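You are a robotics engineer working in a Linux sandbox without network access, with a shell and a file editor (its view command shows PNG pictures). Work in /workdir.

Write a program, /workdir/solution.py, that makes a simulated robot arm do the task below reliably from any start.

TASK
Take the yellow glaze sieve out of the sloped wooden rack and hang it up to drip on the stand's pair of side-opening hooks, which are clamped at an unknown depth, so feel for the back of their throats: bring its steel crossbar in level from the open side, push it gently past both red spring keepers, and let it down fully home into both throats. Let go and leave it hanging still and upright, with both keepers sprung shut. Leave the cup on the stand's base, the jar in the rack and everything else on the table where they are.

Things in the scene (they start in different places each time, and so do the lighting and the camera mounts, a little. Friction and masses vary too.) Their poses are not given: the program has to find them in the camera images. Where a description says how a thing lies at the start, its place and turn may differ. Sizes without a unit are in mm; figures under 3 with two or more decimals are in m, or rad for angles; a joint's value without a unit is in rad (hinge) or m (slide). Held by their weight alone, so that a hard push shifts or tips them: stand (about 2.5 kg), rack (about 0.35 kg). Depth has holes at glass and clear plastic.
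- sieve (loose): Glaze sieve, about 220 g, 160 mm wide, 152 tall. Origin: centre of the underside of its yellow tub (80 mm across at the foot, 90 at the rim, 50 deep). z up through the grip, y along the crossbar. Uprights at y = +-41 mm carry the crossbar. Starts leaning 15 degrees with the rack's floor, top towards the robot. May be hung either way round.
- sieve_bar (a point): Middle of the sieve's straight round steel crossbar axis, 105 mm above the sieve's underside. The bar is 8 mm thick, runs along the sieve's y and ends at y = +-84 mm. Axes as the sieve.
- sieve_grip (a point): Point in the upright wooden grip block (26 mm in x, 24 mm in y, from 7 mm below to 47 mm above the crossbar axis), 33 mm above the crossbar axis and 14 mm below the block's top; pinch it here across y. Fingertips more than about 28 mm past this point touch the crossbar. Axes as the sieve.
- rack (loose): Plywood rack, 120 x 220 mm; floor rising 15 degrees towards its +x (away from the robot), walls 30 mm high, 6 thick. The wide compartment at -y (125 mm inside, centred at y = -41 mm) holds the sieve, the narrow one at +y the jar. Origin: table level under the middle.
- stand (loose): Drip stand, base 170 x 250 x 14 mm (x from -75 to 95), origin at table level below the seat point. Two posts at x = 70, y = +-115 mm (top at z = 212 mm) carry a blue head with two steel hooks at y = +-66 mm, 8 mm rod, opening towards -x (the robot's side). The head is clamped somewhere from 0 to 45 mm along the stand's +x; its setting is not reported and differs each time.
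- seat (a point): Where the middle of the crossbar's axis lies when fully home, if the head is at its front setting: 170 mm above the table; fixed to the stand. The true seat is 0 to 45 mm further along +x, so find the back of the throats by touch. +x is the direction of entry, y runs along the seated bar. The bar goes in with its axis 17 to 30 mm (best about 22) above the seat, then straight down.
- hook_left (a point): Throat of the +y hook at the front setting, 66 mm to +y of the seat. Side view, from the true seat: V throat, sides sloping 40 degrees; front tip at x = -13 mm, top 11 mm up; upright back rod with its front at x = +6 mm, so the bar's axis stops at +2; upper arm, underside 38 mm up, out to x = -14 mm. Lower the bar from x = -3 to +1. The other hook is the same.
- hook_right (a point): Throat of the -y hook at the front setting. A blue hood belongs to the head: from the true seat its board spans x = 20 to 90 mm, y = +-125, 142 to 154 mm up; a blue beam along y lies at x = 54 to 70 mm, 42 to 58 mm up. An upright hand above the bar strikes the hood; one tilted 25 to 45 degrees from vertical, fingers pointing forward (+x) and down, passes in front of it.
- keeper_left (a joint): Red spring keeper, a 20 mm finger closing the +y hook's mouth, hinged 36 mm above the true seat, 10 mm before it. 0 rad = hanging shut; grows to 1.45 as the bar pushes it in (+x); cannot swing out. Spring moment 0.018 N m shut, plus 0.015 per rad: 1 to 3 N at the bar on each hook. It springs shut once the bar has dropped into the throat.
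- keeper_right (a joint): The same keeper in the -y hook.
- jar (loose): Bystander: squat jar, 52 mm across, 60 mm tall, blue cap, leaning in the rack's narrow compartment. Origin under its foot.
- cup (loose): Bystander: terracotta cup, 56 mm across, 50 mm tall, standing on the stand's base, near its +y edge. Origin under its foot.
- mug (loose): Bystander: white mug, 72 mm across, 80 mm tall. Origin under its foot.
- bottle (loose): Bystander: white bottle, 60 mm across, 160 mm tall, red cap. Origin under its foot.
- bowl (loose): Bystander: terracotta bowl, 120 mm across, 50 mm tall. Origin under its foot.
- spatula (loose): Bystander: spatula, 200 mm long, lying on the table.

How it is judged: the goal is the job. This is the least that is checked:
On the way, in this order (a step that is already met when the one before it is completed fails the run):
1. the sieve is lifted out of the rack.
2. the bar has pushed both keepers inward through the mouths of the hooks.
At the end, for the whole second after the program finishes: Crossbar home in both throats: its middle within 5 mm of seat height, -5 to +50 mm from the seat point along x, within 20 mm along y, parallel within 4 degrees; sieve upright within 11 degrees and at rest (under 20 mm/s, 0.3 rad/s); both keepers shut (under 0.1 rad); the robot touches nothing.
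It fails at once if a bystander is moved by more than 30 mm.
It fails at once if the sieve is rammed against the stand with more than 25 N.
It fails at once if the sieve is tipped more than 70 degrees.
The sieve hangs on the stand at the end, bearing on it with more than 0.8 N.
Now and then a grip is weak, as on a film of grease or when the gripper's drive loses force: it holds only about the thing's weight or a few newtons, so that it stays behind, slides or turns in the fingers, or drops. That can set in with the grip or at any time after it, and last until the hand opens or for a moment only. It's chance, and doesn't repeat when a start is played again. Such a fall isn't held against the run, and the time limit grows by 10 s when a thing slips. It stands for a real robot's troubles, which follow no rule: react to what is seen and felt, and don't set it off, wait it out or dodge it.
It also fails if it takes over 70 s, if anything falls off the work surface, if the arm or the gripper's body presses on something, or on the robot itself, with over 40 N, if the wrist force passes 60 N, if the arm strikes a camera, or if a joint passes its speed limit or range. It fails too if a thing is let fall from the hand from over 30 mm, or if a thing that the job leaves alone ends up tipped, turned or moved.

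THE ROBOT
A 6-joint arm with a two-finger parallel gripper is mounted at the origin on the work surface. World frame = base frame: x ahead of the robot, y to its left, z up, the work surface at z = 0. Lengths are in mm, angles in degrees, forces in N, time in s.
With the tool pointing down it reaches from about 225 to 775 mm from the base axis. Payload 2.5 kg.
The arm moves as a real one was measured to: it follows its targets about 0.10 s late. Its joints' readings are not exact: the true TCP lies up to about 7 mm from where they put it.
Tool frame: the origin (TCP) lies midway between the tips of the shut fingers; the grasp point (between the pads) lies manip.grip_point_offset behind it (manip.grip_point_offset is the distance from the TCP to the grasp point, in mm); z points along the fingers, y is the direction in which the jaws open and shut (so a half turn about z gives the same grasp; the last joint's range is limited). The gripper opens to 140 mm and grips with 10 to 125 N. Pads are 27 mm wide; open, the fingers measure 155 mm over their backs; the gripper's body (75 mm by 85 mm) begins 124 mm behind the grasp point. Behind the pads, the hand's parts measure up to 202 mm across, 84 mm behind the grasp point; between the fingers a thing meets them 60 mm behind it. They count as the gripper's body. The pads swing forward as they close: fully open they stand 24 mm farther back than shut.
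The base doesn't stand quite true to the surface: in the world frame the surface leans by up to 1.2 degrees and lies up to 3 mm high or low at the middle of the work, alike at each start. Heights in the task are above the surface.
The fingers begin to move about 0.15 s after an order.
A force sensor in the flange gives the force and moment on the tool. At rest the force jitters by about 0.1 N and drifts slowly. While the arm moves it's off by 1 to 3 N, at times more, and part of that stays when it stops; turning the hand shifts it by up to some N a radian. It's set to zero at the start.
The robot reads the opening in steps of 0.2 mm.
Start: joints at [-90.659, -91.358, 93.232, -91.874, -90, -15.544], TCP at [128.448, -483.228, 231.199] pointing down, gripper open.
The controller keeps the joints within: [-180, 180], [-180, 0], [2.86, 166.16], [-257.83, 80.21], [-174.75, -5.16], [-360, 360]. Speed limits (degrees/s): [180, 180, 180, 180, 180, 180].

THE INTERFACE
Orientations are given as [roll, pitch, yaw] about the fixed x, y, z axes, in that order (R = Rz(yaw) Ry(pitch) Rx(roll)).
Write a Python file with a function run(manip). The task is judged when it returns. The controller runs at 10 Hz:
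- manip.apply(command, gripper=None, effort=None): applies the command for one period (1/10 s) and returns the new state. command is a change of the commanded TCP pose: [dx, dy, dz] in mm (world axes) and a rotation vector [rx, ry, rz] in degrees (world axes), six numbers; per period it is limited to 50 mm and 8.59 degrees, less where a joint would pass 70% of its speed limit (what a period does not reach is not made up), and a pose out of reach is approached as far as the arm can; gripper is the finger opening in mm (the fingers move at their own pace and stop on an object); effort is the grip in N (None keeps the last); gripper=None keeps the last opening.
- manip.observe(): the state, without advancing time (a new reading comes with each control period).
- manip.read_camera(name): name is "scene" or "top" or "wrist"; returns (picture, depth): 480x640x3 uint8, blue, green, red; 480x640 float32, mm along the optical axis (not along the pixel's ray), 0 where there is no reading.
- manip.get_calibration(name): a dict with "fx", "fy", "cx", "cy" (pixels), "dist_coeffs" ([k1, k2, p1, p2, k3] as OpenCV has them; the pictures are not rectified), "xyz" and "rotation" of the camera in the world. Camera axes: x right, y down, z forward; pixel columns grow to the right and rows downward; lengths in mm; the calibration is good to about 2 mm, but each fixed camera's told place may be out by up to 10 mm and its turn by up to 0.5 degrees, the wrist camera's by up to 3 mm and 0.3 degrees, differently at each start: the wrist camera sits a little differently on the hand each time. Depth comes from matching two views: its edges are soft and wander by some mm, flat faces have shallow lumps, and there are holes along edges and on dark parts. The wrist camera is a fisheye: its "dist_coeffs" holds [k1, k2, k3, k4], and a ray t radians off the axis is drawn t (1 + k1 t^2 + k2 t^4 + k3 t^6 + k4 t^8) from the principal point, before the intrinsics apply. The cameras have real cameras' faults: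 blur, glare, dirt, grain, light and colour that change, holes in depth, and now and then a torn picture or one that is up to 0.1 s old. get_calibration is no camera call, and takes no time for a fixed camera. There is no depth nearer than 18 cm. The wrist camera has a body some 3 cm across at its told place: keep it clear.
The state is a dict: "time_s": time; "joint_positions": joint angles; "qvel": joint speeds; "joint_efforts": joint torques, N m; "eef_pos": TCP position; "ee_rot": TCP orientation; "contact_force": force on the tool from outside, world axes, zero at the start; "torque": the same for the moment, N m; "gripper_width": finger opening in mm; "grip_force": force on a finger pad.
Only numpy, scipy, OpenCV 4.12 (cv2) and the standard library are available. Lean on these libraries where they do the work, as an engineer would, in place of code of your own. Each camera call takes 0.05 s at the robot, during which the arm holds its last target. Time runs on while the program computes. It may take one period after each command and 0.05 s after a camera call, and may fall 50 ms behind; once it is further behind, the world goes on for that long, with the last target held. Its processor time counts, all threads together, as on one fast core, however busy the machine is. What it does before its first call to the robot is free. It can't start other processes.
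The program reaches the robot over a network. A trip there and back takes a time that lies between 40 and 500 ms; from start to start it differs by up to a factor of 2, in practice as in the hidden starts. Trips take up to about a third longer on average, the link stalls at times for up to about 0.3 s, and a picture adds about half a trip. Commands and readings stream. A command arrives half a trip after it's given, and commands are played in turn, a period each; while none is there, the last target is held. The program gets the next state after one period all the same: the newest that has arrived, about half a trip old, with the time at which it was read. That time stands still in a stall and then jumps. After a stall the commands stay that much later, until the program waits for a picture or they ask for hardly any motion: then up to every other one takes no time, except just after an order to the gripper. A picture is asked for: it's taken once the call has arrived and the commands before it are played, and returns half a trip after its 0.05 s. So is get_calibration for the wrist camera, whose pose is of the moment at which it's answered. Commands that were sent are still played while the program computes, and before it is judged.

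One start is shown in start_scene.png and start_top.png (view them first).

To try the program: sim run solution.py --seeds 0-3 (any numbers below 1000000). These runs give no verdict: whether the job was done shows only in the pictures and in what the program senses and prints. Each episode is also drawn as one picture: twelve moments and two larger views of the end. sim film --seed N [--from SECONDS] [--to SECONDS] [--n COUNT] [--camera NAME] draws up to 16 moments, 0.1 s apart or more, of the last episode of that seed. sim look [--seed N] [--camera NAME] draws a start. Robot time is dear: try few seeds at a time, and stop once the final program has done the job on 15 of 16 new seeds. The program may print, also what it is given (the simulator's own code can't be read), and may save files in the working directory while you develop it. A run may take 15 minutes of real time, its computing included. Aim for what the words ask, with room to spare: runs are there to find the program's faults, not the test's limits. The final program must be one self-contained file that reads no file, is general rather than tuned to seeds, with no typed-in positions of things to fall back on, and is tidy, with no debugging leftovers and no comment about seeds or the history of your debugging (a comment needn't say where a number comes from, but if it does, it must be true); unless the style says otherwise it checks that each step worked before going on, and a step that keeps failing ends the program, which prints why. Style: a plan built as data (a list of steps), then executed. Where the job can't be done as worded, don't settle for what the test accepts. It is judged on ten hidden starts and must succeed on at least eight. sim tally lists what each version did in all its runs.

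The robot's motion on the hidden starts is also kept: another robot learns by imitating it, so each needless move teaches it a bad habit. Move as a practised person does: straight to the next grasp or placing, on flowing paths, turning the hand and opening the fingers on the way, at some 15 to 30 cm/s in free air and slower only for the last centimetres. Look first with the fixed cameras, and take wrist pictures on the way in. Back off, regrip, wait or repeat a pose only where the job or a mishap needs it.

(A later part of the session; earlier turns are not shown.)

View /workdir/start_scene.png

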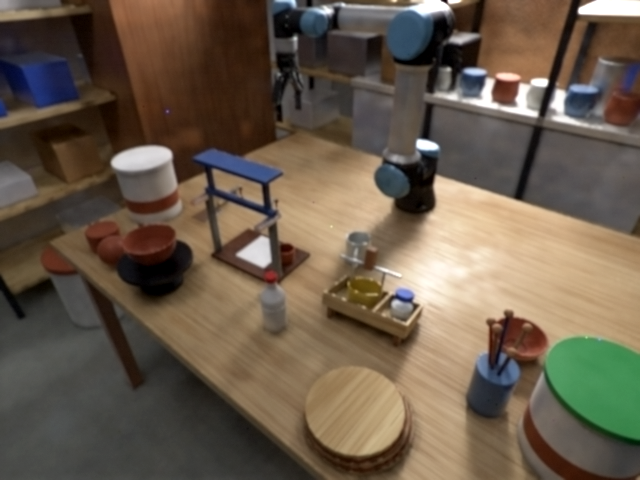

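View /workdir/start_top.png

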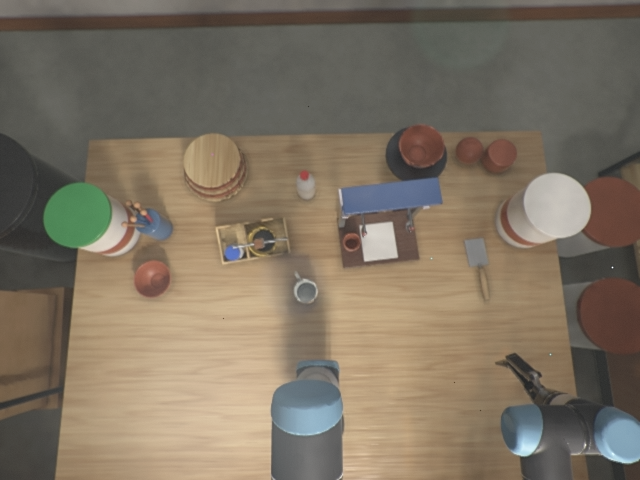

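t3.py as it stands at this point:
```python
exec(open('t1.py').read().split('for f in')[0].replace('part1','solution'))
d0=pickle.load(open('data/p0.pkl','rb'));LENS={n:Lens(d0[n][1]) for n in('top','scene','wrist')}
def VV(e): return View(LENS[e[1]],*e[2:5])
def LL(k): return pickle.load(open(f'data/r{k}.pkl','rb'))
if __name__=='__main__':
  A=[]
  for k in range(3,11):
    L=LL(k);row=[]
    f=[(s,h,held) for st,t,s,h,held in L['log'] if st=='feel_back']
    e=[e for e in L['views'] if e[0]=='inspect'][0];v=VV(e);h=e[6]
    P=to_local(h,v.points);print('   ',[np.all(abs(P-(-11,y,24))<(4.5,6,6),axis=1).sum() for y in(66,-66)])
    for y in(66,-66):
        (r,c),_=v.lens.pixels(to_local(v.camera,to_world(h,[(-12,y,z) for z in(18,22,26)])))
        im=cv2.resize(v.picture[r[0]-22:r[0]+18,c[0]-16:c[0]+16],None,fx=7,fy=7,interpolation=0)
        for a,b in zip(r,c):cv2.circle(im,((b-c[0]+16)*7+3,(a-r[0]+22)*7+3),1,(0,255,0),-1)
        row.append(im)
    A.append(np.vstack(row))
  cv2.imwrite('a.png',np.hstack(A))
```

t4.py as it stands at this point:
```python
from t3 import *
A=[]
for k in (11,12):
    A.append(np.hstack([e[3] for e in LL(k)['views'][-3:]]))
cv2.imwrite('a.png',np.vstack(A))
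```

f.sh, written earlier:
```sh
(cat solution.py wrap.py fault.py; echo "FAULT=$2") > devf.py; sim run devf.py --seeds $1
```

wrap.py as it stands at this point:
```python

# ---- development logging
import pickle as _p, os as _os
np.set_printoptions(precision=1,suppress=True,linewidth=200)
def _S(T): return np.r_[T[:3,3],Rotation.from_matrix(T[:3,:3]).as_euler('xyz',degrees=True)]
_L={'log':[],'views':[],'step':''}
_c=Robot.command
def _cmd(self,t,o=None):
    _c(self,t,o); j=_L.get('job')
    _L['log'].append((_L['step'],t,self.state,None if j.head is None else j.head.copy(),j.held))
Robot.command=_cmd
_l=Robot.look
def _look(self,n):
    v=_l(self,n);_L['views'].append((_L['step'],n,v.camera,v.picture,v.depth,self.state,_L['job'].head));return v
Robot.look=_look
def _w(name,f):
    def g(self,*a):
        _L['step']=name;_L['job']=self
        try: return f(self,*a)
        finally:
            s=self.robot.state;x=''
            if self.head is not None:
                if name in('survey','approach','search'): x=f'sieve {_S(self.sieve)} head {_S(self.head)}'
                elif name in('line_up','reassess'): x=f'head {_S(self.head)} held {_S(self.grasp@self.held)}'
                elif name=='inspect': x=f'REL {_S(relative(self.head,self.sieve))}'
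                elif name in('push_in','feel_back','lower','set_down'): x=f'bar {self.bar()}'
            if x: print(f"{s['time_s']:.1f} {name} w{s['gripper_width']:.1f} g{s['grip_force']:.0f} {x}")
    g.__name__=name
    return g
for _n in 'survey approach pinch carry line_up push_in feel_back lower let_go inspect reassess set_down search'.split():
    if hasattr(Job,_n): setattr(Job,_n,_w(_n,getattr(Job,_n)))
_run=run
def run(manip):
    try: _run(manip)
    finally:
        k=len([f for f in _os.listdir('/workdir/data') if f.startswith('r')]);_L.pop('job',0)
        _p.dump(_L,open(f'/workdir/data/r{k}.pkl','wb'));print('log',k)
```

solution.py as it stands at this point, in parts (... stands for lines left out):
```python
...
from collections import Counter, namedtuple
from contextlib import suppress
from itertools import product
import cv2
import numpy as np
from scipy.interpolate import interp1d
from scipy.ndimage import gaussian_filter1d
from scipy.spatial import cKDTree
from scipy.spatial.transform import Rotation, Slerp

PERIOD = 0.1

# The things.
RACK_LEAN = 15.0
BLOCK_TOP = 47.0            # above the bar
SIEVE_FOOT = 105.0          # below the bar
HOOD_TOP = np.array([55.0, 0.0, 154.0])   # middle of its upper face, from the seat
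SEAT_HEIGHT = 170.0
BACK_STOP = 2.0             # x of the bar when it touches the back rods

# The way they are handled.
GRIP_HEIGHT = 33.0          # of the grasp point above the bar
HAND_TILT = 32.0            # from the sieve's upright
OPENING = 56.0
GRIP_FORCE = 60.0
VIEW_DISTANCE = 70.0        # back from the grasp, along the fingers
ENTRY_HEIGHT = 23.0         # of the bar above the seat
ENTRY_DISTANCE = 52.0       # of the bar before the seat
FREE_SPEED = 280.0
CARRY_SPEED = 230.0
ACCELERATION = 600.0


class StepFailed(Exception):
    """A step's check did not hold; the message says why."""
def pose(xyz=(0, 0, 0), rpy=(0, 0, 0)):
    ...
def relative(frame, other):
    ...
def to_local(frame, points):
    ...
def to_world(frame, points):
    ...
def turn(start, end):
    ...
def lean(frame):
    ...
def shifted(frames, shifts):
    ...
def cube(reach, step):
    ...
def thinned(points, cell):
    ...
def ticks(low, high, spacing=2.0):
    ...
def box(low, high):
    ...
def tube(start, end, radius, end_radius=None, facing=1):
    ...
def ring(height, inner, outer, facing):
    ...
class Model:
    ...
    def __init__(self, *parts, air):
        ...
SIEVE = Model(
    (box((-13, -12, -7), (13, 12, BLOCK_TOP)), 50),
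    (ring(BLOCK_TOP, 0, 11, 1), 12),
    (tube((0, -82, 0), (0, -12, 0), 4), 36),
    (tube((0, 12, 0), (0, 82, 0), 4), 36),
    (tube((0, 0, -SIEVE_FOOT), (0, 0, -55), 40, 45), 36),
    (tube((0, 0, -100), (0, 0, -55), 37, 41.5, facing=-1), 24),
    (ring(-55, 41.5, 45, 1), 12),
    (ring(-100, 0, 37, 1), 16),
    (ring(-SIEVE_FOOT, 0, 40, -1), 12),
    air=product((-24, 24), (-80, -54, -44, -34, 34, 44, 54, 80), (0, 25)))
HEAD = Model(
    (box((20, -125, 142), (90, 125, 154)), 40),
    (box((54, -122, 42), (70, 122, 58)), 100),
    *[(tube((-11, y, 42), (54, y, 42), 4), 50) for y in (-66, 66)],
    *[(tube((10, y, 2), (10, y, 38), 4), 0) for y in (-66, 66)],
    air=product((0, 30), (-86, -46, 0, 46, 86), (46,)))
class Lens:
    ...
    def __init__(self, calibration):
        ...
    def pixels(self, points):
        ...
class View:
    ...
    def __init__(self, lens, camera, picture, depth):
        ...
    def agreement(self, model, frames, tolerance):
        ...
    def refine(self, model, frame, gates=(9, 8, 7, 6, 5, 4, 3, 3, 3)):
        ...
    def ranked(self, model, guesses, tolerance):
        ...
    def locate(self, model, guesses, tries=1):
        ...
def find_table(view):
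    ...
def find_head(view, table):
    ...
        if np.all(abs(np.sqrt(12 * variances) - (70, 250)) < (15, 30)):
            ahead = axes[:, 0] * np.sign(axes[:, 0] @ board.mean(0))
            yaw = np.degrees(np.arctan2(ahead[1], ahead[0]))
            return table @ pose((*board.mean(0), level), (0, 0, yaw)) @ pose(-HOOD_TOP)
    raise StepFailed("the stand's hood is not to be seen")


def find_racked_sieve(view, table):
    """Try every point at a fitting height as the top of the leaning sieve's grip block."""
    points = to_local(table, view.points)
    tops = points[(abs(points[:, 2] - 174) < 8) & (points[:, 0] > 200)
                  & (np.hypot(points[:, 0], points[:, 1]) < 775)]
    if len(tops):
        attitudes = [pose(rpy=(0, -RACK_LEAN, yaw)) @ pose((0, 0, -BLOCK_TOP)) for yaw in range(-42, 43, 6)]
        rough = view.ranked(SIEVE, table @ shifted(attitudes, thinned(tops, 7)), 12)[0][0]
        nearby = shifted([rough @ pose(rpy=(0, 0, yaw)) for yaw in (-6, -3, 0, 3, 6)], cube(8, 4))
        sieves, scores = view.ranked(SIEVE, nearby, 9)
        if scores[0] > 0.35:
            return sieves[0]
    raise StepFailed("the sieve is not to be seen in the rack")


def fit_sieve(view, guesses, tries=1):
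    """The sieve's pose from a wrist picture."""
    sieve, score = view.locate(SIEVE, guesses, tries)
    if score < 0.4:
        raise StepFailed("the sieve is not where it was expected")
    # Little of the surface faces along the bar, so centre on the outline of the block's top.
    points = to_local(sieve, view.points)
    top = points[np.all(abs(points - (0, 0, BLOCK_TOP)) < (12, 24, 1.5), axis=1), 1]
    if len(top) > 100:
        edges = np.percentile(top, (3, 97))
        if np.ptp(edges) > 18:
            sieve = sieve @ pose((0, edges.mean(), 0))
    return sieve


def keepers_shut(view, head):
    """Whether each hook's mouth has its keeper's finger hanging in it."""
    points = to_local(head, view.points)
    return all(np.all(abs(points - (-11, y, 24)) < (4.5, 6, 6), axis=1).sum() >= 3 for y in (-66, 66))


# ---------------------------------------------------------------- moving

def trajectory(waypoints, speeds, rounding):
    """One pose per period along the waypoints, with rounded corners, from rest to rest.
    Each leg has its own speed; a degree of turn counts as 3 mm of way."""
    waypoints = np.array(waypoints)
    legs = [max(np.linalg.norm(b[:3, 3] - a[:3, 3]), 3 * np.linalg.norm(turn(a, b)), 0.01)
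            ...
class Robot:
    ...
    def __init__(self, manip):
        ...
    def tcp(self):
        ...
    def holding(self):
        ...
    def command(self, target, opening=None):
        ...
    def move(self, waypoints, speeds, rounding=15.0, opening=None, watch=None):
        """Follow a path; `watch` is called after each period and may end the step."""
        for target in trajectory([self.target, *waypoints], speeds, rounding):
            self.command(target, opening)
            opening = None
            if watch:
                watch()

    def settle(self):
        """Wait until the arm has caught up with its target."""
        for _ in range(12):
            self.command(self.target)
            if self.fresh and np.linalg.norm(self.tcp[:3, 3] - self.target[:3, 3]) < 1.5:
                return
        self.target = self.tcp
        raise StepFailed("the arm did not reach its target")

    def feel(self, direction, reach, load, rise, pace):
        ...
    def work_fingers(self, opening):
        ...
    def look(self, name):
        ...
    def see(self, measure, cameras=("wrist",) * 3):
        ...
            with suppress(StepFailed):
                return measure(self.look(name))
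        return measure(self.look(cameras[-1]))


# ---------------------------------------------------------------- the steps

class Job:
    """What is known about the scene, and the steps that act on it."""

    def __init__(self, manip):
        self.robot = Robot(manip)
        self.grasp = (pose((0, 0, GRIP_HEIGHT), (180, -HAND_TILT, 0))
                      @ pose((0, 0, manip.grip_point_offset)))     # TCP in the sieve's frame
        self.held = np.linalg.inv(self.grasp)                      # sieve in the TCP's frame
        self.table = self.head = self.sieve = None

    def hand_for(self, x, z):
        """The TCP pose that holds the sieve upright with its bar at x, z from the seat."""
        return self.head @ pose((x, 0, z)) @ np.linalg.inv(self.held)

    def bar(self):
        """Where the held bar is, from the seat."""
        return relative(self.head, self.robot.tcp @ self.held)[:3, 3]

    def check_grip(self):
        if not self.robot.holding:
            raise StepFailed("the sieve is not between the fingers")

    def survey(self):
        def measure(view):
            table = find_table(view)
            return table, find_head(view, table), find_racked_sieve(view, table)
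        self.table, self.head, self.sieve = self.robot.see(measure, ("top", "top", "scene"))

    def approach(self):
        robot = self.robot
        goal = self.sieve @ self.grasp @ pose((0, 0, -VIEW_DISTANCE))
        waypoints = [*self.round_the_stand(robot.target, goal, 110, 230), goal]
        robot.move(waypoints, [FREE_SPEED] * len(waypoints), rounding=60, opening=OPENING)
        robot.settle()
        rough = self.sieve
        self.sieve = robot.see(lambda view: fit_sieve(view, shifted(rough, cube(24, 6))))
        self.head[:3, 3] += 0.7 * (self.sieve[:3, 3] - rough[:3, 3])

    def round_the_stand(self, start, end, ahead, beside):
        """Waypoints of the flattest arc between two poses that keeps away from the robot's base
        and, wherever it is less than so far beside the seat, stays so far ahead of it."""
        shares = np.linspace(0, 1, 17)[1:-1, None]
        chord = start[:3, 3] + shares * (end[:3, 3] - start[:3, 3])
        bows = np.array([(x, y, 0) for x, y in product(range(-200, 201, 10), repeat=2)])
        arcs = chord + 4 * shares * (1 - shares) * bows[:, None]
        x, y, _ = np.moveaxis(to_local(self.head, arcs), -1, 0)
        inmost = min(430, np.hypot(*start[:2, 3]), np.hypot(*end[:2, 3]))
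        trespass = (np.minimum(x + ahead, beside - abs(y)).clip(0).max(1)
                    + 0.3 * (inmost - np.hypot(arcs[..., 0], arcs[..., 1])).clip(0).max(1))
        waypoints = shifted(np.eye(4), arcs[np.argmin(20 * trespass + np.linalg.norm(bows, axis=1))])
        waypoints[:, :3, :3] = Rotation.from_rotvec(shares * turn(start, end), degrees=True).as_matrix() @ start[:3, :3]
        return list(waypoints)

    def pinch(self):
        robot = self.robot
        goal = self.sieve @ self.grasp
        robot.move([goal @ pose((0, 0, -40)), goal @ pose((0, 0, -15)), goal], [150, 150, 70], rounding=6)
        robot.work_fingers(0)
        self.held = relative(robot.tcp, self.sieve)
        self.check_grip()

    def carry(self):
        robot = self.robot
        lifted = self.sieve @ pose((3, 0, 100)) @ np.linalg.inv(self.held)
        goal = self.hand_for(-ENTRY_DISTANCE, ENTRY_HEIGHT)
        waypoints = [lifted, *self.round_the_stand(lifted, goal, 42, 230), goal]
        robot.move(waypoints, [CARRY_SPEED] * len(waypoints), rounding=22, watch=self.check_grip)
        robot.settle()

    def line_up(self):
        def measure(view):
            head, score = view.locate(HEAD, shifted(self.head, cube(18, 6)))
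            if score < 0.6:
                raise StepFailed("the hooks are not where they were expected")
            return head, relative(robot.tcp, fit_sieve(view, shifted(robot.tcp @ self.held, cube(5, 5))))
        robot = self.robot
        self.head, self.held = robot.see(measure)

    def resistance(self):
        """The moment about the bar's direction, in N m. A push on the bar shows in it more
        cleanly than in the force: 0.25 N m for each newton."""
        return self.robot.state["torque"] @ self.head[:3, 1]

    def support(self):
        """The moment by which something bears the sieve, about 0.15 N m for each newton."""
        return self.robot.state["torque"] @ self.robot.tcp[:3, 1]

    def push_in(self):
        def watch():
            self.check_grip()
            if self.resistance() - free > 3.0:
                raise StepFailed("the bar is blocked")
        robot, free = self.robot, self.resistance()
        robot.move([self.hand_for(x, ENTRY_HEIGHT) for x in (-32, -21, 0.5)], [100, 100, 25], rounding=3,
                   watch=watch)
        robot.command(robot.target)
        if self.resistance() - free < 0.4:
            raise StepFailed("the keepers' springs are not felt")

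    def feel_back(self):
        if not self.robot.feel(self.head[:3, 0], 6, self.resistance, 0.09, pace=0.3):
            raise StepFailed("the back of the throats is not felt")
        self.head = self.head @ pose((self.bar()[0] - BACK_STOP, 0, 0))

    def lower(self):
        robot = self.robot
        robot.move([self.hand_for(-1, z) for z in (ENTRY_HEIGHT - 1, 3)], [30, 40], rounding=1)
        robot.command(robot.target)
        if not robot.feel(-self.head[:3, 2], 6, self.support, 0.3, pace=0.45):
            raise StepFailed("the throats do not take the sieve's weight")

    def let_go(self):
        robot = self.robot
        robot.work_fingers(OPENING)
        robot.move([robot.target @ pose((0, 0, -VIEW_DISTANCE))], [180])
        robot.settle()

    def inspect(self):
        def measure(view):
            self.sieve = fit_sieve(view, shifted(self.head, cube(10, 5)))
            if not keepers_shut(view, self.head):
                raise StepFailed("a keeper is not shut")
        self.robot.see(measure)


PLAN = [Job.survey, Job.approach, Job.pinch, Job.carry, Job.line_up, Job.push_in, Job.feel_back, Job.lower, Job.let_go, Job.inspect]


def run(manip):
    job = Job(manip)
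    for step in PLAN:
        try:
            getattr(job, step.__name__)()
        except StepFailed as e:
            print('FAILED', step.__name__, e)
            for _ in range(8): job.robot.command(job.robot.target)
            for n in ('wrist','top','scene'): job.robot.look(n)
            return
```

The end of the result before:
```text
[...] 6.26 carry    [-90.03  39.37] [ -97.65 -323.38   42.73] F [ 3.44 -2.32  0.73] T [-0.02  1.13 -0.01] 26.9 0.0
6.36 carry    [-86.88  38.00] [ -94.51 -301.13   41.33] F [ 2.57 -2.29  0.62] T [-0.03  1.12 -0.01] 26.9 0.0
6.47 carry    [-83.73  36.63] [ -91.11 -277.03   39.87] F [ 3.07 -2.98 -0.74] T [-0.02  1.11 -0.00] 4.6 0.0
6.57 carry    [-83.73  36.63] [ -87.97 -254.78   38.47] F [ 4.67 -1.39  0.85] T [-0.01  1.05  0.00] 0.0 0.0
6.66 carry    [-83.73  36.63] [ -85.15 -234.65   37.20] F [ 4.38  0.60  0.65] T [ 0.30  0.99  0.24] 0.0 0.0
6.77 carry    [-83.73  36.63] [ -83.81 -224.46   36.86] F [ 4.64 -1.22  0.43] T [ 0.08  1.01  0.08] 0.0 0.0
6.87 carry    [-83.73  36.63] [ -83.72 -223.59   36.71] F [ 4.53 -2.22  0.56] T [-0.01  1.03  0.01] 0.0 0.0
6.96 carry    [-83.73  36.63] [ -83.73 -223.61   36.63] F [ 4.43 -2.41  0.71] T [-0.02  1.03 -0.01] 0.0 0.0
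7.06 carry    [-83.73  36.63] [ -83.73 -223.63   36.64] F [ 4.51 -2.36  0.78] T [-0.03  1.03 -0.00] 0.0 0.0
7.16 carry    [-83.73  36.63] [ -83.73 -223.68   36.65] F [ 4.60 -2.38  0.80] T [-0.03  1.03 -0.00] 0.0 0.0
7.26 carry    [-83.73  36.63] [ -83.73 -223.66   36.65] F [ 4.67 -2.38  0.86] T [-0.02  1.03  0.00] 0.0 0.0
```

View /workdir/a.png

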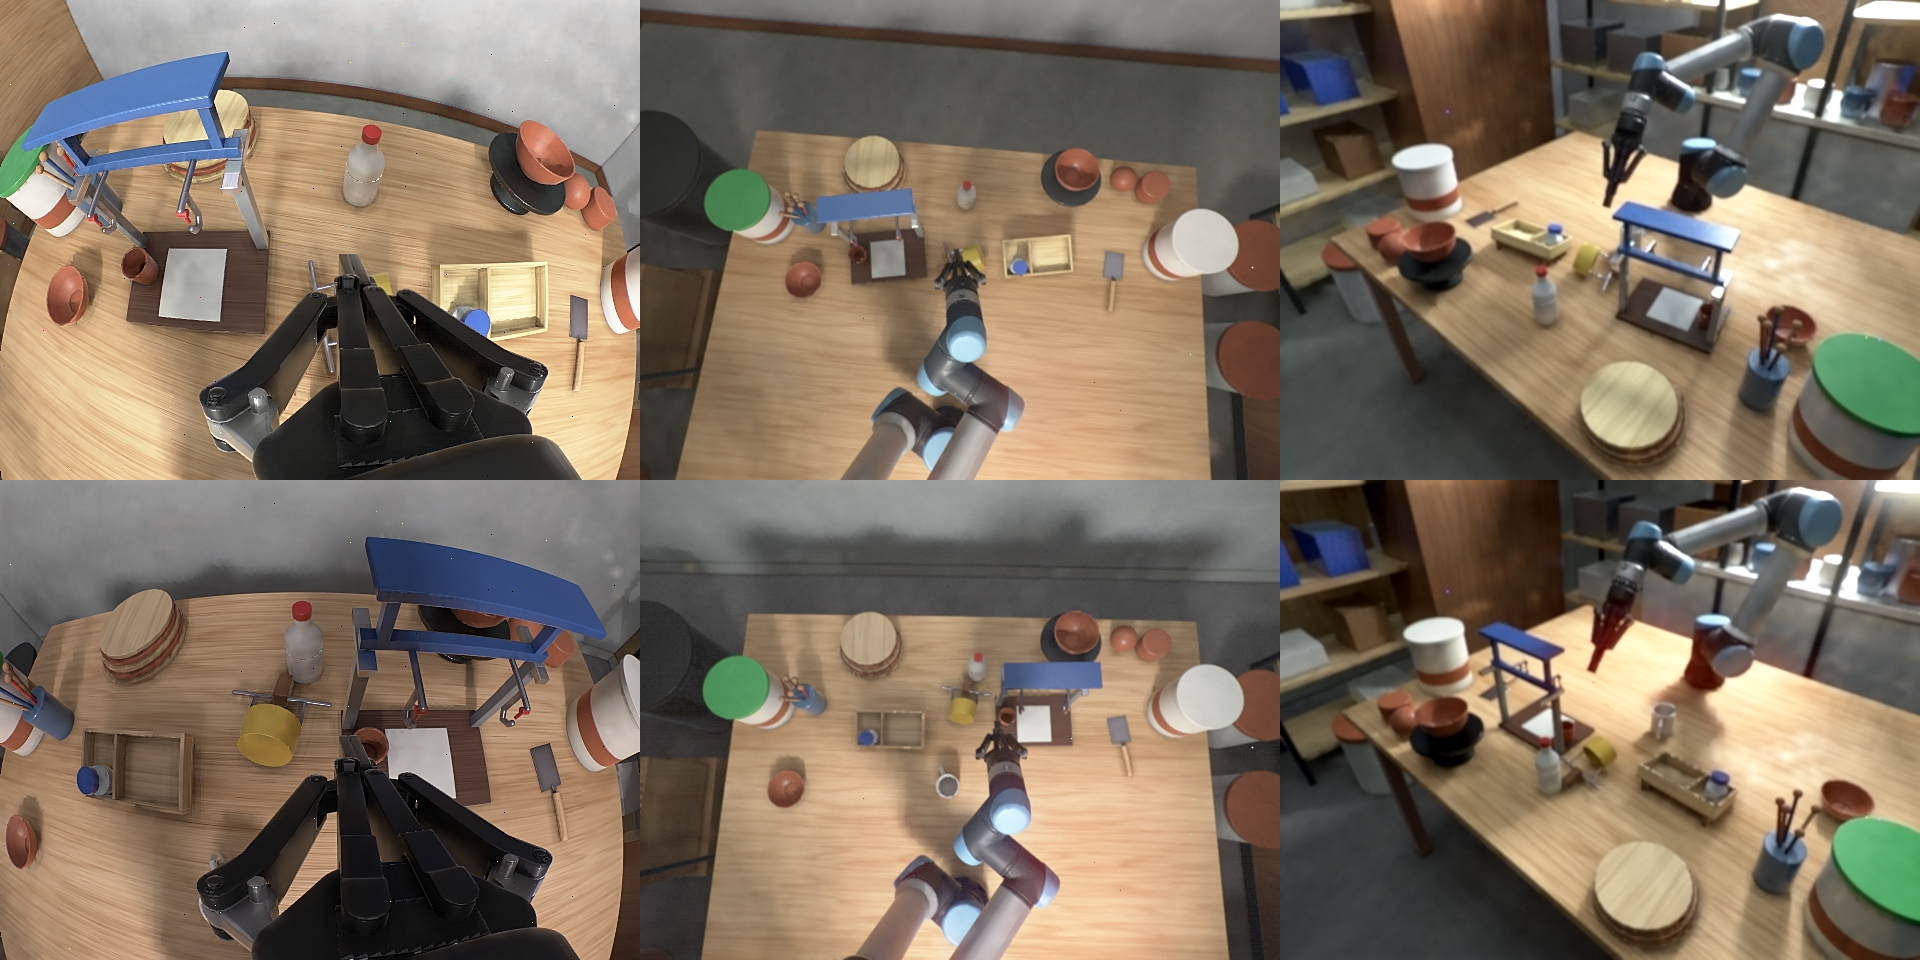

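```bash
cd /workdir; python3 - <<'E'
s=open('solution.py').read()
a=s.index('def find_racked_sieve');b=s.index('def fit_sieve')
s=s[:a]+'''def find_sieve(view, table, heights, leans, yaws, centre, radius):
    """The rough pose of a standing sieve: every point at a fitting height within the circle,
    and every wide hole in the depth, is tried as the top of its grip block."""
    camera = relative(table, view.camera)
    holes = cv2.erode((~view.valid).astype(np.uint8), np.ones((5, 5), np.uint8)) > 0
    holes &= cv2.dilate(view.valid.astype(np.uint8), np.ones((15, 15), np.uint8)) > 0
    rays = view.lens.rays[holes] @ camera[:3, :3].T
    hidden = camera[:3, 3] + rays * (np.mean(heights) - camera[2, 3]) / np.minimum(rays[:, 2:], -1e-3)
    points = np.vstack([to_local(table, view.points), hidden])
    points = points[(points[:, 2] > heights[0]) & (points[:, 2] < heights[1]) & (points[:, 0] > REACH[0])]
    tops = points[np.linalg.norm(points[:, :2] - centre, axis=1) < radius]
    if len(tops):
        attitudes = [pose(rpy=(0, -angle, yaw)) @ pose((0, 0, -BLOCK_TOP)) for angle, yaw in product(leans, yaws)]
        rough = view.ranked(SIEVE, table @ shifted(attitudes, thinned(tops, 7)), 12)[0][0]
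        nearby = shifted([rough @ pose(rpy=(0, 0, yaw)) for yaw in (-6, -3, 0, 3, 6)], cube(8, 4))
        sieves, scores = view.ranked(SIEVE, nearby, 9)
        if scores[0] > 0.45:
            return sieves[0]
    raise StepFailed("no standing sieve is to be seen: it is hidden or has fallen over")


'''+s[b:]
a=s.index('def keepers_shut');b=s.index('# ---------------------------------------------------------------- moving')
s=s[:a]+'''def fit_head(view, guess):
    """The head's pose from a wrist picture."""
    head, score = view.locate(HEAD, shifted(guess, cube(18, 6)))
    if score < 0.6:
        raise StepFailed("the hooks are not where they were expected")
    return head


'''+s[b:]
s=s.replace("PERIOD = 0.1\n","PERIOD = 0.1\nREACH = (225.0, 775.0)\nMAX_FAILURES = 3            # of one step\n")
s=s.replace("SEAT_HEIGHT = 170.0\n","SEAT_HEIGHT = 170.0\nBASE_HEIGHT = 14.0          # of the stand's base\n")
a=s.index('    def settle');b=s.index('    def feel(')
s=s[:a]+'''    def settle(self, within=1.5):
        """Wait until the arm has caught up with its target."""
        for _ in range(15):
            self.command(self.target)
            if self.fresh and np.linalg.norm(self.tcp[:3, 3] - self.target[:3, 3]) < within:
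                return
        raise StepFailed("the arm did not reach its target")

    def halt(self):
        """Come to rest, and take the pose reached as the target if the two have parted."""
        try:
            self.settle(within=3)
        except StepFailed:
            self.target = self.tcp

'''+s[b:]
a=s.index('    def round_the_stand');b=s.index('    def pinch');rts=s[a:b]
s=s[:s.index('class Job:')]+'''class Job:
    """What is known about the scene, and the steps that act on it."""

    def __init__(self, manip):
        self.robot = Robot(manip)
        self.grasp = (pose((0, 0, GRIP_HEIGHT), (180, -HAND_TILT, 0))
                      @ pose((0, 0, manip.grip_point_offset)))     # TCP in the sieve's frame
        self.held = np.linalg.inv(self.grasp)                      # sieve in the TCP's frame
        self.table = self.head = self.clutter = None
        self.sieve = None                                          # where it last rested
        self.free_moment = 0.0                                     # with the sieve held in free air

    def hand_at(self, sieve):
        """The TCP pose that puts the held sieve there, as far as the hand may tilt for it."""
        fingers = self.held[2, :3]
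        tilt = np.degrees(np.arctan2(fingers[0], -fingers[2]))
        return sieve @ pose(rpy=(0, tilt - np.clip(tilt, 26, 44), 0)) @ np.linalg.inv(self.held)

    def hand_for(self, x, z):
        """The TCP pose that holds the sieve upright with its bar at x, z from the seat."""
        return self.hand_at(self.head @ pose((x, 0, z)))

    def bar(self):
        """Where the held bar is, from the seat."""
        return relative(self.head, self.robot.tcp @ self.held)[:3, 3]

    def resistance(self):
        """The load on the bar as a moment at the wrist, which is steadier than the force:
        about 0.25 N m for each newton that pushes it back, 0.15 for each that pulls it down."""
        return -self.robot.state["torque"] @ self.robot.tcp[:3, 1] - self.free_moment

    def check_grip(self):
        if not self.robot.holding:
            raise StepFailed("the sieve is not between the fingers")
        if self.robot.state["grip_force"] < GRIP_FORCE / 3:
            raise StepFailed("the grip is weak")

    def sight_held(self, view):
        """The sieve's pose in the hand, where it may have slid and turned."""
        tcp = self.robot.tcp
        sieve = tcp @ self.held
        with suppress(StepFailed):
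            return relative(tcp, fit_sieve(view, shifted(sieve, cube(5, 5))))
        slips = [pose((x, 0, GRIP_HEIGHT + z), (0, angle, 0)) @ pose((0, 0, -GRIP_HEIGHT))
                 for x, z, angle in product(range(-20, 21, 5), range(-35, 11, 5), range(-40, 41, 10))]
        return relative(tcp, fit_sieve(view, sieve @ np.array(slips), tries=3))

    def touch_down(self):
        """Creep down until something takes the sieve's weight."""
        return self.robot.feel(-self.table[:3, 2], 8, lambda: -self.resistance(), 0.3, pace=0.45)

'''+rts+'''    def survey(self):
        def measure(view):
            self.table = find_table(view)
            self.head = find_head(view, self.table)
            self.sieve = find_sieve(view, self.table, (166, 182), [RACK_LEAN], range(-42, 43, 6), (0, 0), REACH[1])
            self.clutter = view.points[to_local(self.table, view.points)[:, 2] > 10]
        self.robot.see(measure, ("top", "top", "scene"))

    def approach(self):
        robot, rough = self.robot, self.sieve
        goal = rough @ self.grasp @ pose((0, 0, -VIEW_DISTANCE))
        ahead = min(110, *(-relative(self.head, end)[0, 3] if abs(relative(self.head, end)[1, 3]) < 230 else 110
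                           for end in (robot.target, goal)))
        waypoints = [*self.round_the_stand(robot.target, goal, ahead, 230), goal]
        robot.move(waypoints, [FREE_SPEED] * len(waypoints), opening=OPENING)
        robot.settle()
        self.sieve = robot.see(lambda view: fit_sieve(view, shifted(rough, cube(24, 6))))

    def carry_over_error(self):
        pass

    def pinch(self):
        robot = self.robot
        goal = self.sieve @ self.grasp
        robot.move([goal @ pose((0, 0, -back)) for back in (40, 15, 0)], [150, 150, 70], rounding=6)
        robot.work_fingers(0)
        self.held = relative(robot.tcp, self.sieve)
        self.check_grip()

    def carry(self):
        robot = self.robot
        x, y, z = self.bar()
        if abs(y) > STAND_BERTH:
            lift = [self.hand_at(self.sieve @ pose((3, 0, 100)))]
        else:
            # Taken up at the stand's foot: come out from under the hooks before rising.
            out = min(0, -ENTRY_DISTANCE - x)
            lift = [pose(self.head[:3, :3] @ shift) @ robot.target
                    for shift in ((0, 0, 10), (out, 0, 25), (out, 0, ENTRY_HEIGHT - z))]
        goal = self.hand_for(-ENTRY_DISTANCE, ENTRY_HEIGHT)
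        waypoints = [*lift, *self.round_the_stand(lift[-1], goal, ahead=42), goal]
        robot.move(waypoints, [CARRY_SPEED] * len(waypoints), rounding=22 / len(lift), watch=self.check_grip)
        robot.settle()

    def line_up(self):
        before = self.held
        self.head, self.held = self.robot.see(lambda view: (fit_head(view, self.head), self.sight_held(view)))
        self.free_moment += self.resistance()
        slip = relative(before, self.held)
        if np.hypot(slip[0, 3], slip[2, 3]) > 5 or lean(slip) > 6:
            raise StepFailed("the sieve has slipped in the fingers")

    def push_in(self):
        def watch():
            self.check_grip()
            if self.resistance() > 2.8:
                raise StepFailed("the bar is blocked")
            if self.bar()[0] > -8 and self.resistance() < 0.8:
                raise StepFailed("the keepers' springs are not felt")
        self.robot.move([self.hand_for(x, ENTRY_HEIGHT) for x in (-32, -21, 0.5)], [100, 100, 25],
                        rounding=3, watch=watch)
        self.robot.settle(within=2.6)
        watch()

    def feel_back(self):
        if not self.robot.feel(self.head[:3, 0], 7, self.resistance, 0.09, pace=0.3):
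            raise StepFailed("the back of the throats is not felt")
        self.head = self.head @ pose((self.bar()[0] - BACK_STOP, 0, 0))

    def lower(self):
        self.robot.move([self.hand_for(-1, z) for z in (self.bar()[2], 3)], [30, 40], rounding=1)
        self.robot.settle()
        if self.resistance() > 0.35:
            raise StepFailed("the keepers have not sprung past the bar")
        if not self.touch_down():
            raise StepFailed("the throats do not take the sieve's weight")

    def let_go(self):
        robot = self.robot
        robot.work_fingers(OPENING)
        if robot.holding:
            raise StepFailed("the hand did not open")
        robot.move([robot.target @ pose((0, 0, -VIEW_DISTANCE))], [180])
        robot.settle()

    def inspect(self):
        def measure(view):
            self.sieve = fit_sieve(view, shifted(self.head, cube(10, 5)))
            hung = relative(self.head, self.sieve)
            in_throats = to_world(hung, [(0, -66, 0), (0, 66, 0)])[:, [0, 2]]
            if abs(in_throats).max() > 4 or abs(hung[1, 3]) > 14 or lean(hung) > 8:
                raise StepFailed("the sieve does not hang upright and home in both throats")
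        self.robot.see(measure)

    def free_spot(self):
        """An upright pose for the held sieve on the nearest clear patch of table, or on the
        stand's base in front of the hooks."""
        here = (self.robot.tcp @ self.held)[:3, 3]
        grid = np.array([(x, y, 0) for x, y in product(range(-200, 201, 20), repeat=2)])
        spots = to_world(self.table, to_local(self.table, here) * (1, 1, 0) + grid)
        room = cKDTree(self.clutter[:, :2]).query(spots[:, :2], k=[5])[0][:, 0]
        reach = np.hypot(spots[:, 0], spots[:, 1])
        spots = np.vstack([spots[(room > 85) & (spots[:, 0] > 380) & (reach < 650)],
                           to_world(self.head, (-45, 0, BASE_HEIGHT - SEAT_HEIGHT))])
        detour = np.linalg.norm(spots - here, axis=1) + 0.3 * np.linalg.norm(spots - self.head[:3, 3], axis=1)
        spot = self.head.copy()
        spot[:3, 3] = spots[np.argmin(detour)] + (0, 0, SIEVE_FOOT)
        return spot

    def set_down(self):
        def measure(view):
            ground = to_local(spot, view.points) + (0, 0, SIEVE_FOOT)
            ground = ground[np.all(abs(ground) < (100, 100, 18), axis=1), 2]
            return self.sight_held(view), np.median(ground) if len(ground) else 0.0
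        robot, spot = self.robot, self.free_spot()
        low = spot @ pose((0, 0, 40)) @ self.grasp
        over = pose((0, 0, max(0, robot.target[2, 3] - low[2, 3]))) @ low
        path = [over, low]
        if lean(self.sieve) > RACK_LEAN / 2 and np.linalg.norm(relative(self.sieve, robot.tcp @ self.held)[:3, 3]) < 80:
            clear_of_rack = self.sieve @ pose((3, 0, 80)) @ self.grasp
            over[2, 3] = clear_of_rack[2, 3]
            path.insert(0, clear_of_rack)
        robot.move(path, [CARRY_SPEED] * len(path), rounding=8)
        robot.settle()
        self.held, ground = robot.see(measure)
        robot.move([self.hand_at(spot @ pose((0, 0, ground + 5)))], [100])
        robot.settle(within=2.6)
        self.touch_down()
        self.sieve = robot.tcp @ self.held

    def search(self):
        """Draw the empty hand out of the way and find where the sieve has got to."""
        robot = self.robot
        centre = robot.tcp[:2, 3]
        robot.work_fingers(OPENING)
        robot.move([robot.target @ pose((-50, 0, -50))], [180])
        robot.settle()
        self.sieve = robot.see(
            lambda view: find_sieve(view, self.table, (135, 230), (0, RACK_LEAN), range(-84, 85, 12), centre, 220),
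            ("wrist", "top", "scene"))

    def replan(self, failed):
        """Take stock after a failed step, and return the steps that finish the job from there."""
        if failed is SURVEY:
            return PLAN
        robot = self.robot
        robot.halt()
        if failed is PINCH:
            return [LET_GO, *FETCH, *HANG]
        if robot.holding and failed in HANG:
            with suppress(StepFailed):
                self.held = robot.see(self.sight_held)
                x, _, z = self.bar()
                if x > -6 and z < 30:       # past the tips, and so over the throats
                    return [LOWER, LET_GO, INSPECT] if z > 3 else [LET_GO, INSPECT]
        if robot.holding:
            return [SET_DOWN, LET_GO, *FETCH, *HANG]
        self.search()
        if np.linalg.norm(relative(self.head, self.sieve)[:3, 3]) > 25:
            return [*FETCH, *HANG]
        return [APPROACH, PINCH, LOWER, LET_GO, INSPECT] if failed is INSPECT else [APPROACH, INSPECT]


# ---------------------------------------------------------------- the plan

Step = namedtuple("Step", "name action")

SURVEY = Step("find the sieve and the stand", Job.survey)
APPROACH = Step("approach the sieve", Job.approach)
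PINCH = Step("pinch the grip block", Job.pinch)
CARRY = Step("lift the sieve and carry it to the hooks", Job.carry)
LINE_UP = Step("line the bar up with the hooks", Job.line_up)
PUSH_IN = Step("push the bar past the keepers", Job.push_in)
FEEL_BACK = Step("feel for the back of the throats", Job.feel_back)
LOWER = Step("let the bar down into the throats", Job.lower)
LET_GO = Step("let go and withdraw", Job.let_go)
INSPECT = Step("see that the sieve hangs", Job.inspect)
SET_DOWN = Step("set the sieve down for a new grip", Job.set_down)

FETCH = [APPROACH, PINCH, CARRY, LINE_UP]
HANG = [PUSH_IN, FEEL_BACK, LOWER, LET_GO, INSPECT]
PLAN = [SURVEY, *FETCH, *HANG]


def execute(job, plan):
    """Work through the plan; a failed step replaces what is left of it."""
    steps, failures = list(plan), Counter()
    while steps:
        step = steps.pop(0)
        try:
            step.action(job)
        except StepFailed as failure:
            print(f"Could not {step.name}: {failure}.")
            failures[step] += 1
            if failures[step] == MAX_FAILURES:
                raise StepFailed(f"failed {MAX_FAILURES} times to {step.name}") from failure
            steps = list(job.replan(step))


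def run(manip):
    try:
        execute(Job(manip), PLAN)
    except StepFailed as failure:
        print(f"Giving up: {failure}.")
    else:
        print("The sieve hangs on the hooks.")
'''
# tidy the arc helper and the first correction of the fixed camera
s=s.replace('''    def carry_over_error(self):
        pass

''','')
s=s.replace('''        ahead = min(110, *(-relative(self.head, end)[0, 3] if abs(relative(self.head, end)[1, 3]) < 230 else 110
                           for end in (robot.target, goal)))
''','').replace("goal, ahead, 230), goal]","goal, ahead=110), goal]")
s=s.replace("def round_the_stand(self, start, end, ahead, beside):","def round_the_stand(self, start, end, ahead):")
s=s.replace('''and, wherever it is less than so far beside the seat, stays so far ahead of it."""
''','''and passes the stand so far ahead of the seat, unless it starts or ends nearer."""
        for x, y, _ in to_local(self.head, np.array([start[:3, 3], end[:3, 3]])):
            if abs(y) < STAND_BERTH:
                ahead = min(ahead, -x)
''').replace("beside - abs(y)","STAND_BERTH - abs(y)")
s=s.replace("FREE_SPEED = 280.0","STAND_BERTH = 230.0         # sideways from the seat, beyond which hand and sieve clear the stand\nFREE_SPEED = 280.0")
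s=s.replace('''shifted(rough, cube(24, 6))))
''','''shifted(rough, cube(24, 6))))
        if self.survey_error is None:
            # Most of the fixed camera's error at the sieve is shared by all else that it saw.
            self.survey_error = pose(0.7 * (self.sieve[:3, 3] - rough[:3, 3]))
            self.table, self.head = self.survey_error @ self.table, self.survey_error @ self.head
            self.clutter = to_world(self.survey_error, self.clutter)
''').replace("self.clutter = None","self.clutter = self.survey_error = None")
open('solution.py','w').write(s)

w=open('wrap.py').read()
w=w.replace("_run=run\n","""for _k,_v in list(globals().items()):
    if isinstance(_v,Step) and _k.isupper(): globals()[_k]=Step(_v.name,getattr(Job,_v.action.__name__))
FETCH = [APPROACH, PINCH, CARRY, LINE_UP];HANG = [PUSH_IN, FEEL_BACK, LOWER, LET_GO, INSPECT];PLAN = [SURVEY, *FETCH, *HANG]
_run=run
""").replace("x=f'bar {self.bar()}'","x=f'bar {self.bar()} res {self.resistance():.2f} headx {self.head[0,3]:.1f}'").replace("if name in('survey','approach','search'): x=f'sieve {_S(self.sieve)} head {_S(self.head)}'","if name in('approach','search'): x=f'sieve {_S(self.sieve)} head {_S(self.head)}'")
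open('wrap.py','w').write(w)
E
cat > t4.py <<'E'
from t3 import *
# survey with the grip block blanked out of the depth; no false sieve when it lies on its side
for k in range(0,11):
    e=LL(k)['views'][0];v=VV(e);tb=find_table(v);f=lambda v:find_sieve(v,tb,(166,182),[15],range(-42,43,6),(0,0),775)
    t=time.process_time();s=f(v);t=time.process_time()-t
    (r,c),_=v.lens.pixels(to_local(v.camera,to_world(s,[(0,0,47)])));d=e[4].copy();cv2.circle(d,(int(c[0]),int(r[0])),7,0,-1)
    v2=View(v.lens,v.camera,v.picture,d)
    try: s2=f(v2);print(k,round(t,2),v.agreement(SIEVE,s,9),v2.agreement(SIEVE,s2,9),S(relative(s,s2)))
    except StepFailed as x: print(k,x)
for k in (11,12):
    L=LL(k);tb=find_table(VV(L['views'][0]))
    for e in L['views'][-3:]:
        t=time.process_time();v=VV(e)
        try: s=find_sieve(v,tb,(135,230),(0,15),range(-84,85,12),e[5]['eef_pos'][:2],220);print(e[1],S(s),v.agreement(SIEVE,s,9))
        except StepFailed as x: print(e[1],x,time.process_time()-t)
E
OMP_NUM_THREADS=1 OPENBLAS_NUM_THREADS=1 python3 t4.py
```

```text
Traceback (most recent call last):
  File "/workdir/t4.py", line 5, in <module>
    t=time.process_time();s=f(v);t=time.process_time()-t
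                            ~^^^
  File "/workdir/t4.py", line 4, in <lambda>
    e=LL(k)['views'][0];v=VV(e);tb=find_table(v);f=lambda v:find_sieve(v,tb,(166,182),[15],range(-42,43,6),(0,0),775)
                                                            ~~~~~~~~~~^^^^^^^^^^^^^^^^^^^^^^^^^^^^^^^^^^^^^^^^^^^^^^^
  File "/workdir/solution.py", line 307, in find_sieve
    raise StepFailed("no standing sieve is to be seen: it is hidden or has fallen over")
solution.StepFailed: no standing sieve is to be seen: it is hidden or has fallen over
```

```bash
cd /workdir; cat > t5.py <<'E'
from t3 import *
for k in range(0,14):
    L=LL(k);e=L['views'][0];v=VV(e);tb=find_table(v);p=to_local(tb,v.points)
    t=p[(abs(p[:,2]-174)<8)&(np.hypot(p[:,0],p[:,1])<775)&(p[:,0]>225)]
    G,sc=v.ranked(SIEVE,tb@shifted([pose(rpy=(0,-15,y))@pose((0,0,-47)) for y in range(-42,43,6)],thinned(t,7)),12)
    nb=shifted([G[0] @ pose(rpy=(0, 0, yaw)) for yaw in (-6, -3, 0, 3, 6)], cube(8, 4))
    print(k,S(G[0]),sc[:1],sc[np.linalg.norm(G[:,:3,3]-G[0,:3,3],axis=1)>50][:1],[v.ranked(SIEVE,nb,x)[1][0].round(2).item() for x in (9,12,14)])
E
python3 t5.py
```

```text
0 [ 575.28 -252.68  130.54   -0.77  -15.28   -5.8 ] [0.5] [-0.1] [0.41, 0.57, 0.58]
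1 [ 549.6  -230.66  127.69   -0.77  -14.83    6.2 ] [0.58] [0.08] [0.54, 0.66, 0.71]
2 [554.14 279.09 115.32  -0.5  -14.81   0.13] [0.64] [0.16] [0.63, 0.78, 0.86]
3 [ 575.28 -252.68  130.54   -0.77  -15.28   -5.8 ] [0.5] [-0.1] [0.41, 0.57, 0.58]
4 [501.04 203.65 128.38  -1.24 -14.94   0.32] [0.62] [0.03] [0.56, 0.7, 0.77]
5 [ 535.96 -272.37  116.03   -0.73  -14.85    6.19] [0.58] [-0.03] [0.51, 0.68, 0.71]
6 [551.89 268.5  111.29  -0.84 -15.1  -11.78] [0.71] [-0.06] [0.69, 0.82, 0.84]
7 [ 611.22 -323.74  131.08   -1.08  -15.33  -11.72] [0.44] [0.08] [0.5, 0.62, 0.71]
8 [594.14 231.24 117.37  -0.98 -15.31   6.25] [0.76] [-0.17] [0.68, 0.79, 0.81]
9 [ 590.69 -226.61  129.45   -0.99  -15.05   -5.74] [0.55] [0.02] [0.62, 0.69, 0.77]
10 [618.15 148.27 120.08  -0.94 -15.     6.24] [0.7] [0.03] [0.67, 0.8, 0.83]
11 [ 535.96 -272.37  116.03   -0.73  -14.85    6.19] [0.58] [-0.03] [0.51, 0.68, 0.71]
12 [501.04 203.65 128.38  -1.24 -14.94   0.32] [0.62] [0.03] [0.56, 0.7, 0.77]
13 [594.14 231.24 117.37  -0.98 -15.31   6.25] [0.76] [-0.17] [0.68, 0.79, 0.81]
```

```bash
cd /workdir; sed -i 's/view.ranked(SIEVE, nearby, 9)/view.ranked(SIEVE, nearby, 12)/; s/if scores\[0\] > 0.45/if scores[0] > 0.4/' solution.py; sed -i 's/,9)/,12)/g' t4.py; OMP_NUM_THREADS=1 OPENBLAS_NUM_THREADS=1 python3 t4.py
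```

```text
0 0.05 [0.57] [0.42] [ 1.93  5.49  1.78  1.55  0.08 -0.2 ]
1 0.04 [0.66] [0.81] [-1.93 -8.94 -0.84  0.    0.   -3.  ]
2 0.06 [0.78] [0.73] [ 0.28  0.65 -3.64 -0.    0.    0.  ]
3 0.04 [0.57] [0.42] [ 1.93  5.49  1.78  1.55  0.08 -0.2 ]
4 0.04 [0.7] [0.66] [-0.17 -7.8  -1.23 -0.    0.    0.  ]
5 0.04 [0.68] [0.66] [-0.31  7.9  -1.08  1.55  0.   -0.2 ]
6 0.04 [0.82] [0.73] [-1.08 -4.54 -1.09  0.    0.    3.  ]
7 0.04 [0.62] [0.54] [-1.95 -3.57  4.09  0.    0.    3.  ]
8 0.04 [0.79] [0.78] [ 2.17 -3.88 -2.58  1.55  0.   -3.2 ]
9 0.05 [0.69] [0.7] [ 1.11  6.05 -5.41  1.55  0.   -0.2 ]
10 0.04 [0.8] [0.84] [ 2.86 -0.82  2.31 -0.    0.   -3.  ]
wrist no standing sieve is to be seen: it is hidden or has fallen over 0.5006153349999998
top no standing sieve is to be seen: it is hidden or has fallen over 0.146773563
scene no standing sieve is to be seen: it is hidden or has fallen over 0.21832566799999986
wrist no standing sieve is to be seen: it is hidden or has fallen over 0.6843366960000004
top no standing sieve is to be seen: it is hidden or has fallen over 0.14596068299999976
scene no standing sieve is to be seen: it is hidden or has fallen over 0.31114017699999996
```

```bash
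cd /workdir; cat > fault.py <<'E'

# ---- injected faults (development only)
class _Faulty:
    def __init__(s,m): s.m=m;s.n=0;s.on=False;s.done=False;s.k=0
    def __getattr__(s,a): return getattr(s.m,a)
    def fake(s,st):
        if s.on and FAULT[0]=='grease': st=dict(st,grip_force=st['grip_force']*6)
        if s.on and FAULT[0]=='reading': st=dict(st,grip_force=3.)
        return st
    def observe(s): return s.fake(s.m.observe())
    def apply(s,c,g=None,e=None):
        kind,step,at,dur=FAULT
        if _L['step']==step and not s.done:
            s.n+=1
            if s.n==at: s.on=s.done=True;print('INJECT',FAULT)
        if s.on and g is not None and g>30: s.on=False
        if s.on:
            s.k+=1
            if s.k>dur: s.on=False;g,e=0,GRIP_FORCE
            elif kind in('weak','grease'): e=10
            elif kind!='reading': g=kind
        return s.fake(s.m.apply(c,g,e))
_run2=run
def run(manip): _run2(_Faulty(manip))
E
sh f.sh 12 "(27,'carry',1,5)"; sh f.sh 13 "('grease','pinch',1,999)"; sh f.sh 14 "('reading','carry',4,999)";  sh f.sh 15 "(27,'push_in',1,2)"; sh f.sh 16 "(27,'feel_back',3,999)"
```

```text
seed 12: ran (13.75 s, 0.95 s of it while the program computed)
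  peaks (forces smoothed over 0.04 s; joint_speed as a share of its limit): {'wrist_N': 2.76, 'joint_speed': 0.34}
  printed:
    4.4 approach w56.0 g0 sieve [543.1 229.3 131.7   0.2 -14.9  -6.8] head [ 527.7 -216.8  178.3   -0.6   -0.2   -7.9]
    INJECT (27, 'carry', 1, 5)
    Could not lift the sieve and carry it to the hooks: the grip is weak.
    9.1 set_down w18.9 g59 bar [ 10.1 290.2 -25.4] res 1.35 headx 527.7
    Could not set the sieve down for a new grip: the sieve is not where it was expected.
    10.7 set_down w18.9 g59 bar [ 15.8 249.6 -25.4] res 1.35 headx 527.7
    Could not set the sieve down for a new grip: the sieve is not where it was expected.
    12.3 set_down w18.9 g59 bar [ 21.5 209.  -25.4] res 1.35 headx 527.7
    Could not set the sieve down for a new grip: the sieve is not where it was expected.
    Giving up: failed 3 times to set the sieve down for a new grip.
    log 14
seed 12 drawn, picture: /workdir/pics/film_22_12.png
1 run
seed 13: ran (16.11 s, 0.28 s of it while the program computed)
  peaks (forces smoothed over 0.04 s; joint_speed as a share of its limit): {'wrist_N': 7.06, 'joint_speed': 0.31}
  printed:
    4.1 approach w56.0 g0 sieve [515.2 228.6 130.6  -0.1 -15.5  -6.2] head [ 561.9 -171.5  177.1   -0.6   -0.6   -5.2]
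    INJECT ('grease', 'pinch', 1, 999)
    8.7 line_up w23.4 g86 head [ 563.  -183.2  176.3   -1.2   -0.9   -6. ] held [-0.3 -1.7 -0.1  0.2  0.4  0. ]
    10.2 push_in w23.4 g86 bar [-1.4  0.1 21.9] res 1.50 headx 563.0
    11.3 feel_back w23.4 g86 bar [ 2.   0.1 21.8] res 1.58 headx 563.5
    13.0 lower w23.4 g86 bar [-1.1  0.   0.2] res -0.42 headx 563.5
    14.7 inspect w56.0 g0 REL [-0.1 -0.1 -0.2  0.3  0.1  0.8]
    The sieve hangs on the hooks.
    log 15
seed 13 drawn, picture: /workdir/pics/film_23_13.png
1 run
seed 14: ran (24.03 s, 0.46 s of it while the program computed)
  peaks (forces smoothed over 0.04 s; joint_speed as a share of its limit): {'wrist_N': 7.63, 'joint_speed': 0.39}
  printed:
    3.9 approach w56.0 g0 sieve [527.9 150.1 129.9  -0.3 -14.7   6.1] head [ 564.3 -277.8  179.8   -1.     0.1    8.7]
    INJECT ('reading', 'carry', 4, 999)
    Could not lift the sieve and carry it to the hooks: the grip is weak.
    10.1 set_down w21.9 g3 bar [-99.7 445.6 -68.7] res 1.05 headx 564.3
    11.7 approach w56.0 g0 sieve [398.5 146.6 104.2  -0.6   0.3   8.9] head [ 564.3 -277.8  179.8   -1.     0.1    8.7]
    16.5 line_up w21.9 g59 head [ 565.9 -281.1  175.9   -1.2   -0.4    7.9] held [-0.1 -1.  -0.7  0.  -0.2 -0. ]
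    18.2 push_in w21.9 g59 bar [-0.8  0.1 21.9] res 1.40 headx 565.9
    19.4 feel_back w21.9 g59 bar [ 2.   0.2 21.9] res 1.83 headx 566.6
    21.2 lower w21.9 g59 bar [-1.1  0.1  0.5] res -0.57 headx 566.6
    22.6 inspect w56.0 g0 REL [-0.4  0.8  0.2  0.3  0.6 -0.1]
    The sieve hangs on the hooks.
    log 16
seed 14 drawn, picture: /workdir/pics/film_24_14.png
1 run
seed 15: ran (19.21 s, 1.29 s of it while the program computed)
  peaks (forces smoothed over 0.04 s; joint_speed as a share of its limit): {'wrist_N': 3.64, 'joint_speed': 0.7}
  printed:
    2.5 approach w56.0 g0 sieve [ 483.9 -251.6  134.7   -1.1  -14.4   -3.5] head [576.3 264.1 171.3  -0.7   0.1 -10.3]
    7.7 line_up w21.9 g59 head [582.5 267.1 169.7  -0.1  -0.6 -10.8] held [ 0.5  2.3  1.2 -0.6  0.5 -0.2]
    INJECT (27, 'push_in', 1, 2)
    8.1 push_in w26.9 g0 bar [-49.2  -1.2  25.4] res -0.28 headx 582.5
    Could not push the bar past the keepers: the grip is weak.
    10.1 search w56.0 g0 sieve [672.1 377.1 178.5  -0.3  -0.6 -81. ] head [582.5 267.1 169.7  -0.1  -0.6 -10.8]
    14.0 approach w56.0 g0 sieve [672.1 377.1 178.5  -0.3  -0.6 -81. ] head [582.5 267.1 169.7  -0.1  -0.6 -10.8]
    Could not approach the sieve: the arm did not reach its target.
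    17.9 search w56.0 g0 sieve [672.1 377.1 178.5  -0.3  -0.6 -81. ] head [582.5 267.1 169.7  -0.1  -0.6 -10.8]
    Giving up: the arm did not reach its target.
    log 17
seed 15 drawn, picture: /workdir/pics/film_25_15.png
1 run
seed 16: ran (18.71 s, 1.46 s of it while the program computed)
  peaks (forces smoothed over 0.04 s; joint_speed as a share of its limit): {'wrist_N': 6.43, 'joint_speed': 0.29}
  printed:
    3.9 approach w56.0 g0 sieve [500.9 201.2 129.9  -0.7 -14.7  13.6] head [ 608.3 -321.1  186.1   -1.2   -0.1   -3.7]
    9.0 line_up w21.5 g64 head [ 612.6 -322.2  178.3   -1.2   -0.6   -4.1] held [-2.   0.2 -3.5 -0.   0.7 -0. ]
    10.6 push_in w21.5 g65 bar [-1.1  0.1 21.8] res 1.51 headx 612.6
    INJECT (27, 'feel_back', 3, 999)
    12.9 feel_back w26.9 g0 bar [ 6.8 -0.  23. ] res -0.42 headx 612.6
    Could not feel for the back of the throats: the back of the throats is not felt.
    15.4 set_down w26.9 g0 bar [-45.9  -2.  -14.5] res -0.47 headx 612.6
    Could not set the sieve down for a new grip: the sieve is not where it was expected.
    16.3 set_down w26.9 g0 bar [-45.9  -2.  -14.5] res -0.48 headx 612.6
    Could not set the sieve down for a new grip: the sieve is not where it was expected.
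    17.3 set_down w26.9 g0 bar [-45.9  -2.  -14.5] res -0.48 headx 612.6
    Could not set the sieve down for a new grip: the sieve is not where it was expected.
    Giving up: failed 3 times to set the sieve down for a new grip.
    log 18
seed 16 drawn, picture: /workdir/pics/film_26_16.png
1 run
```

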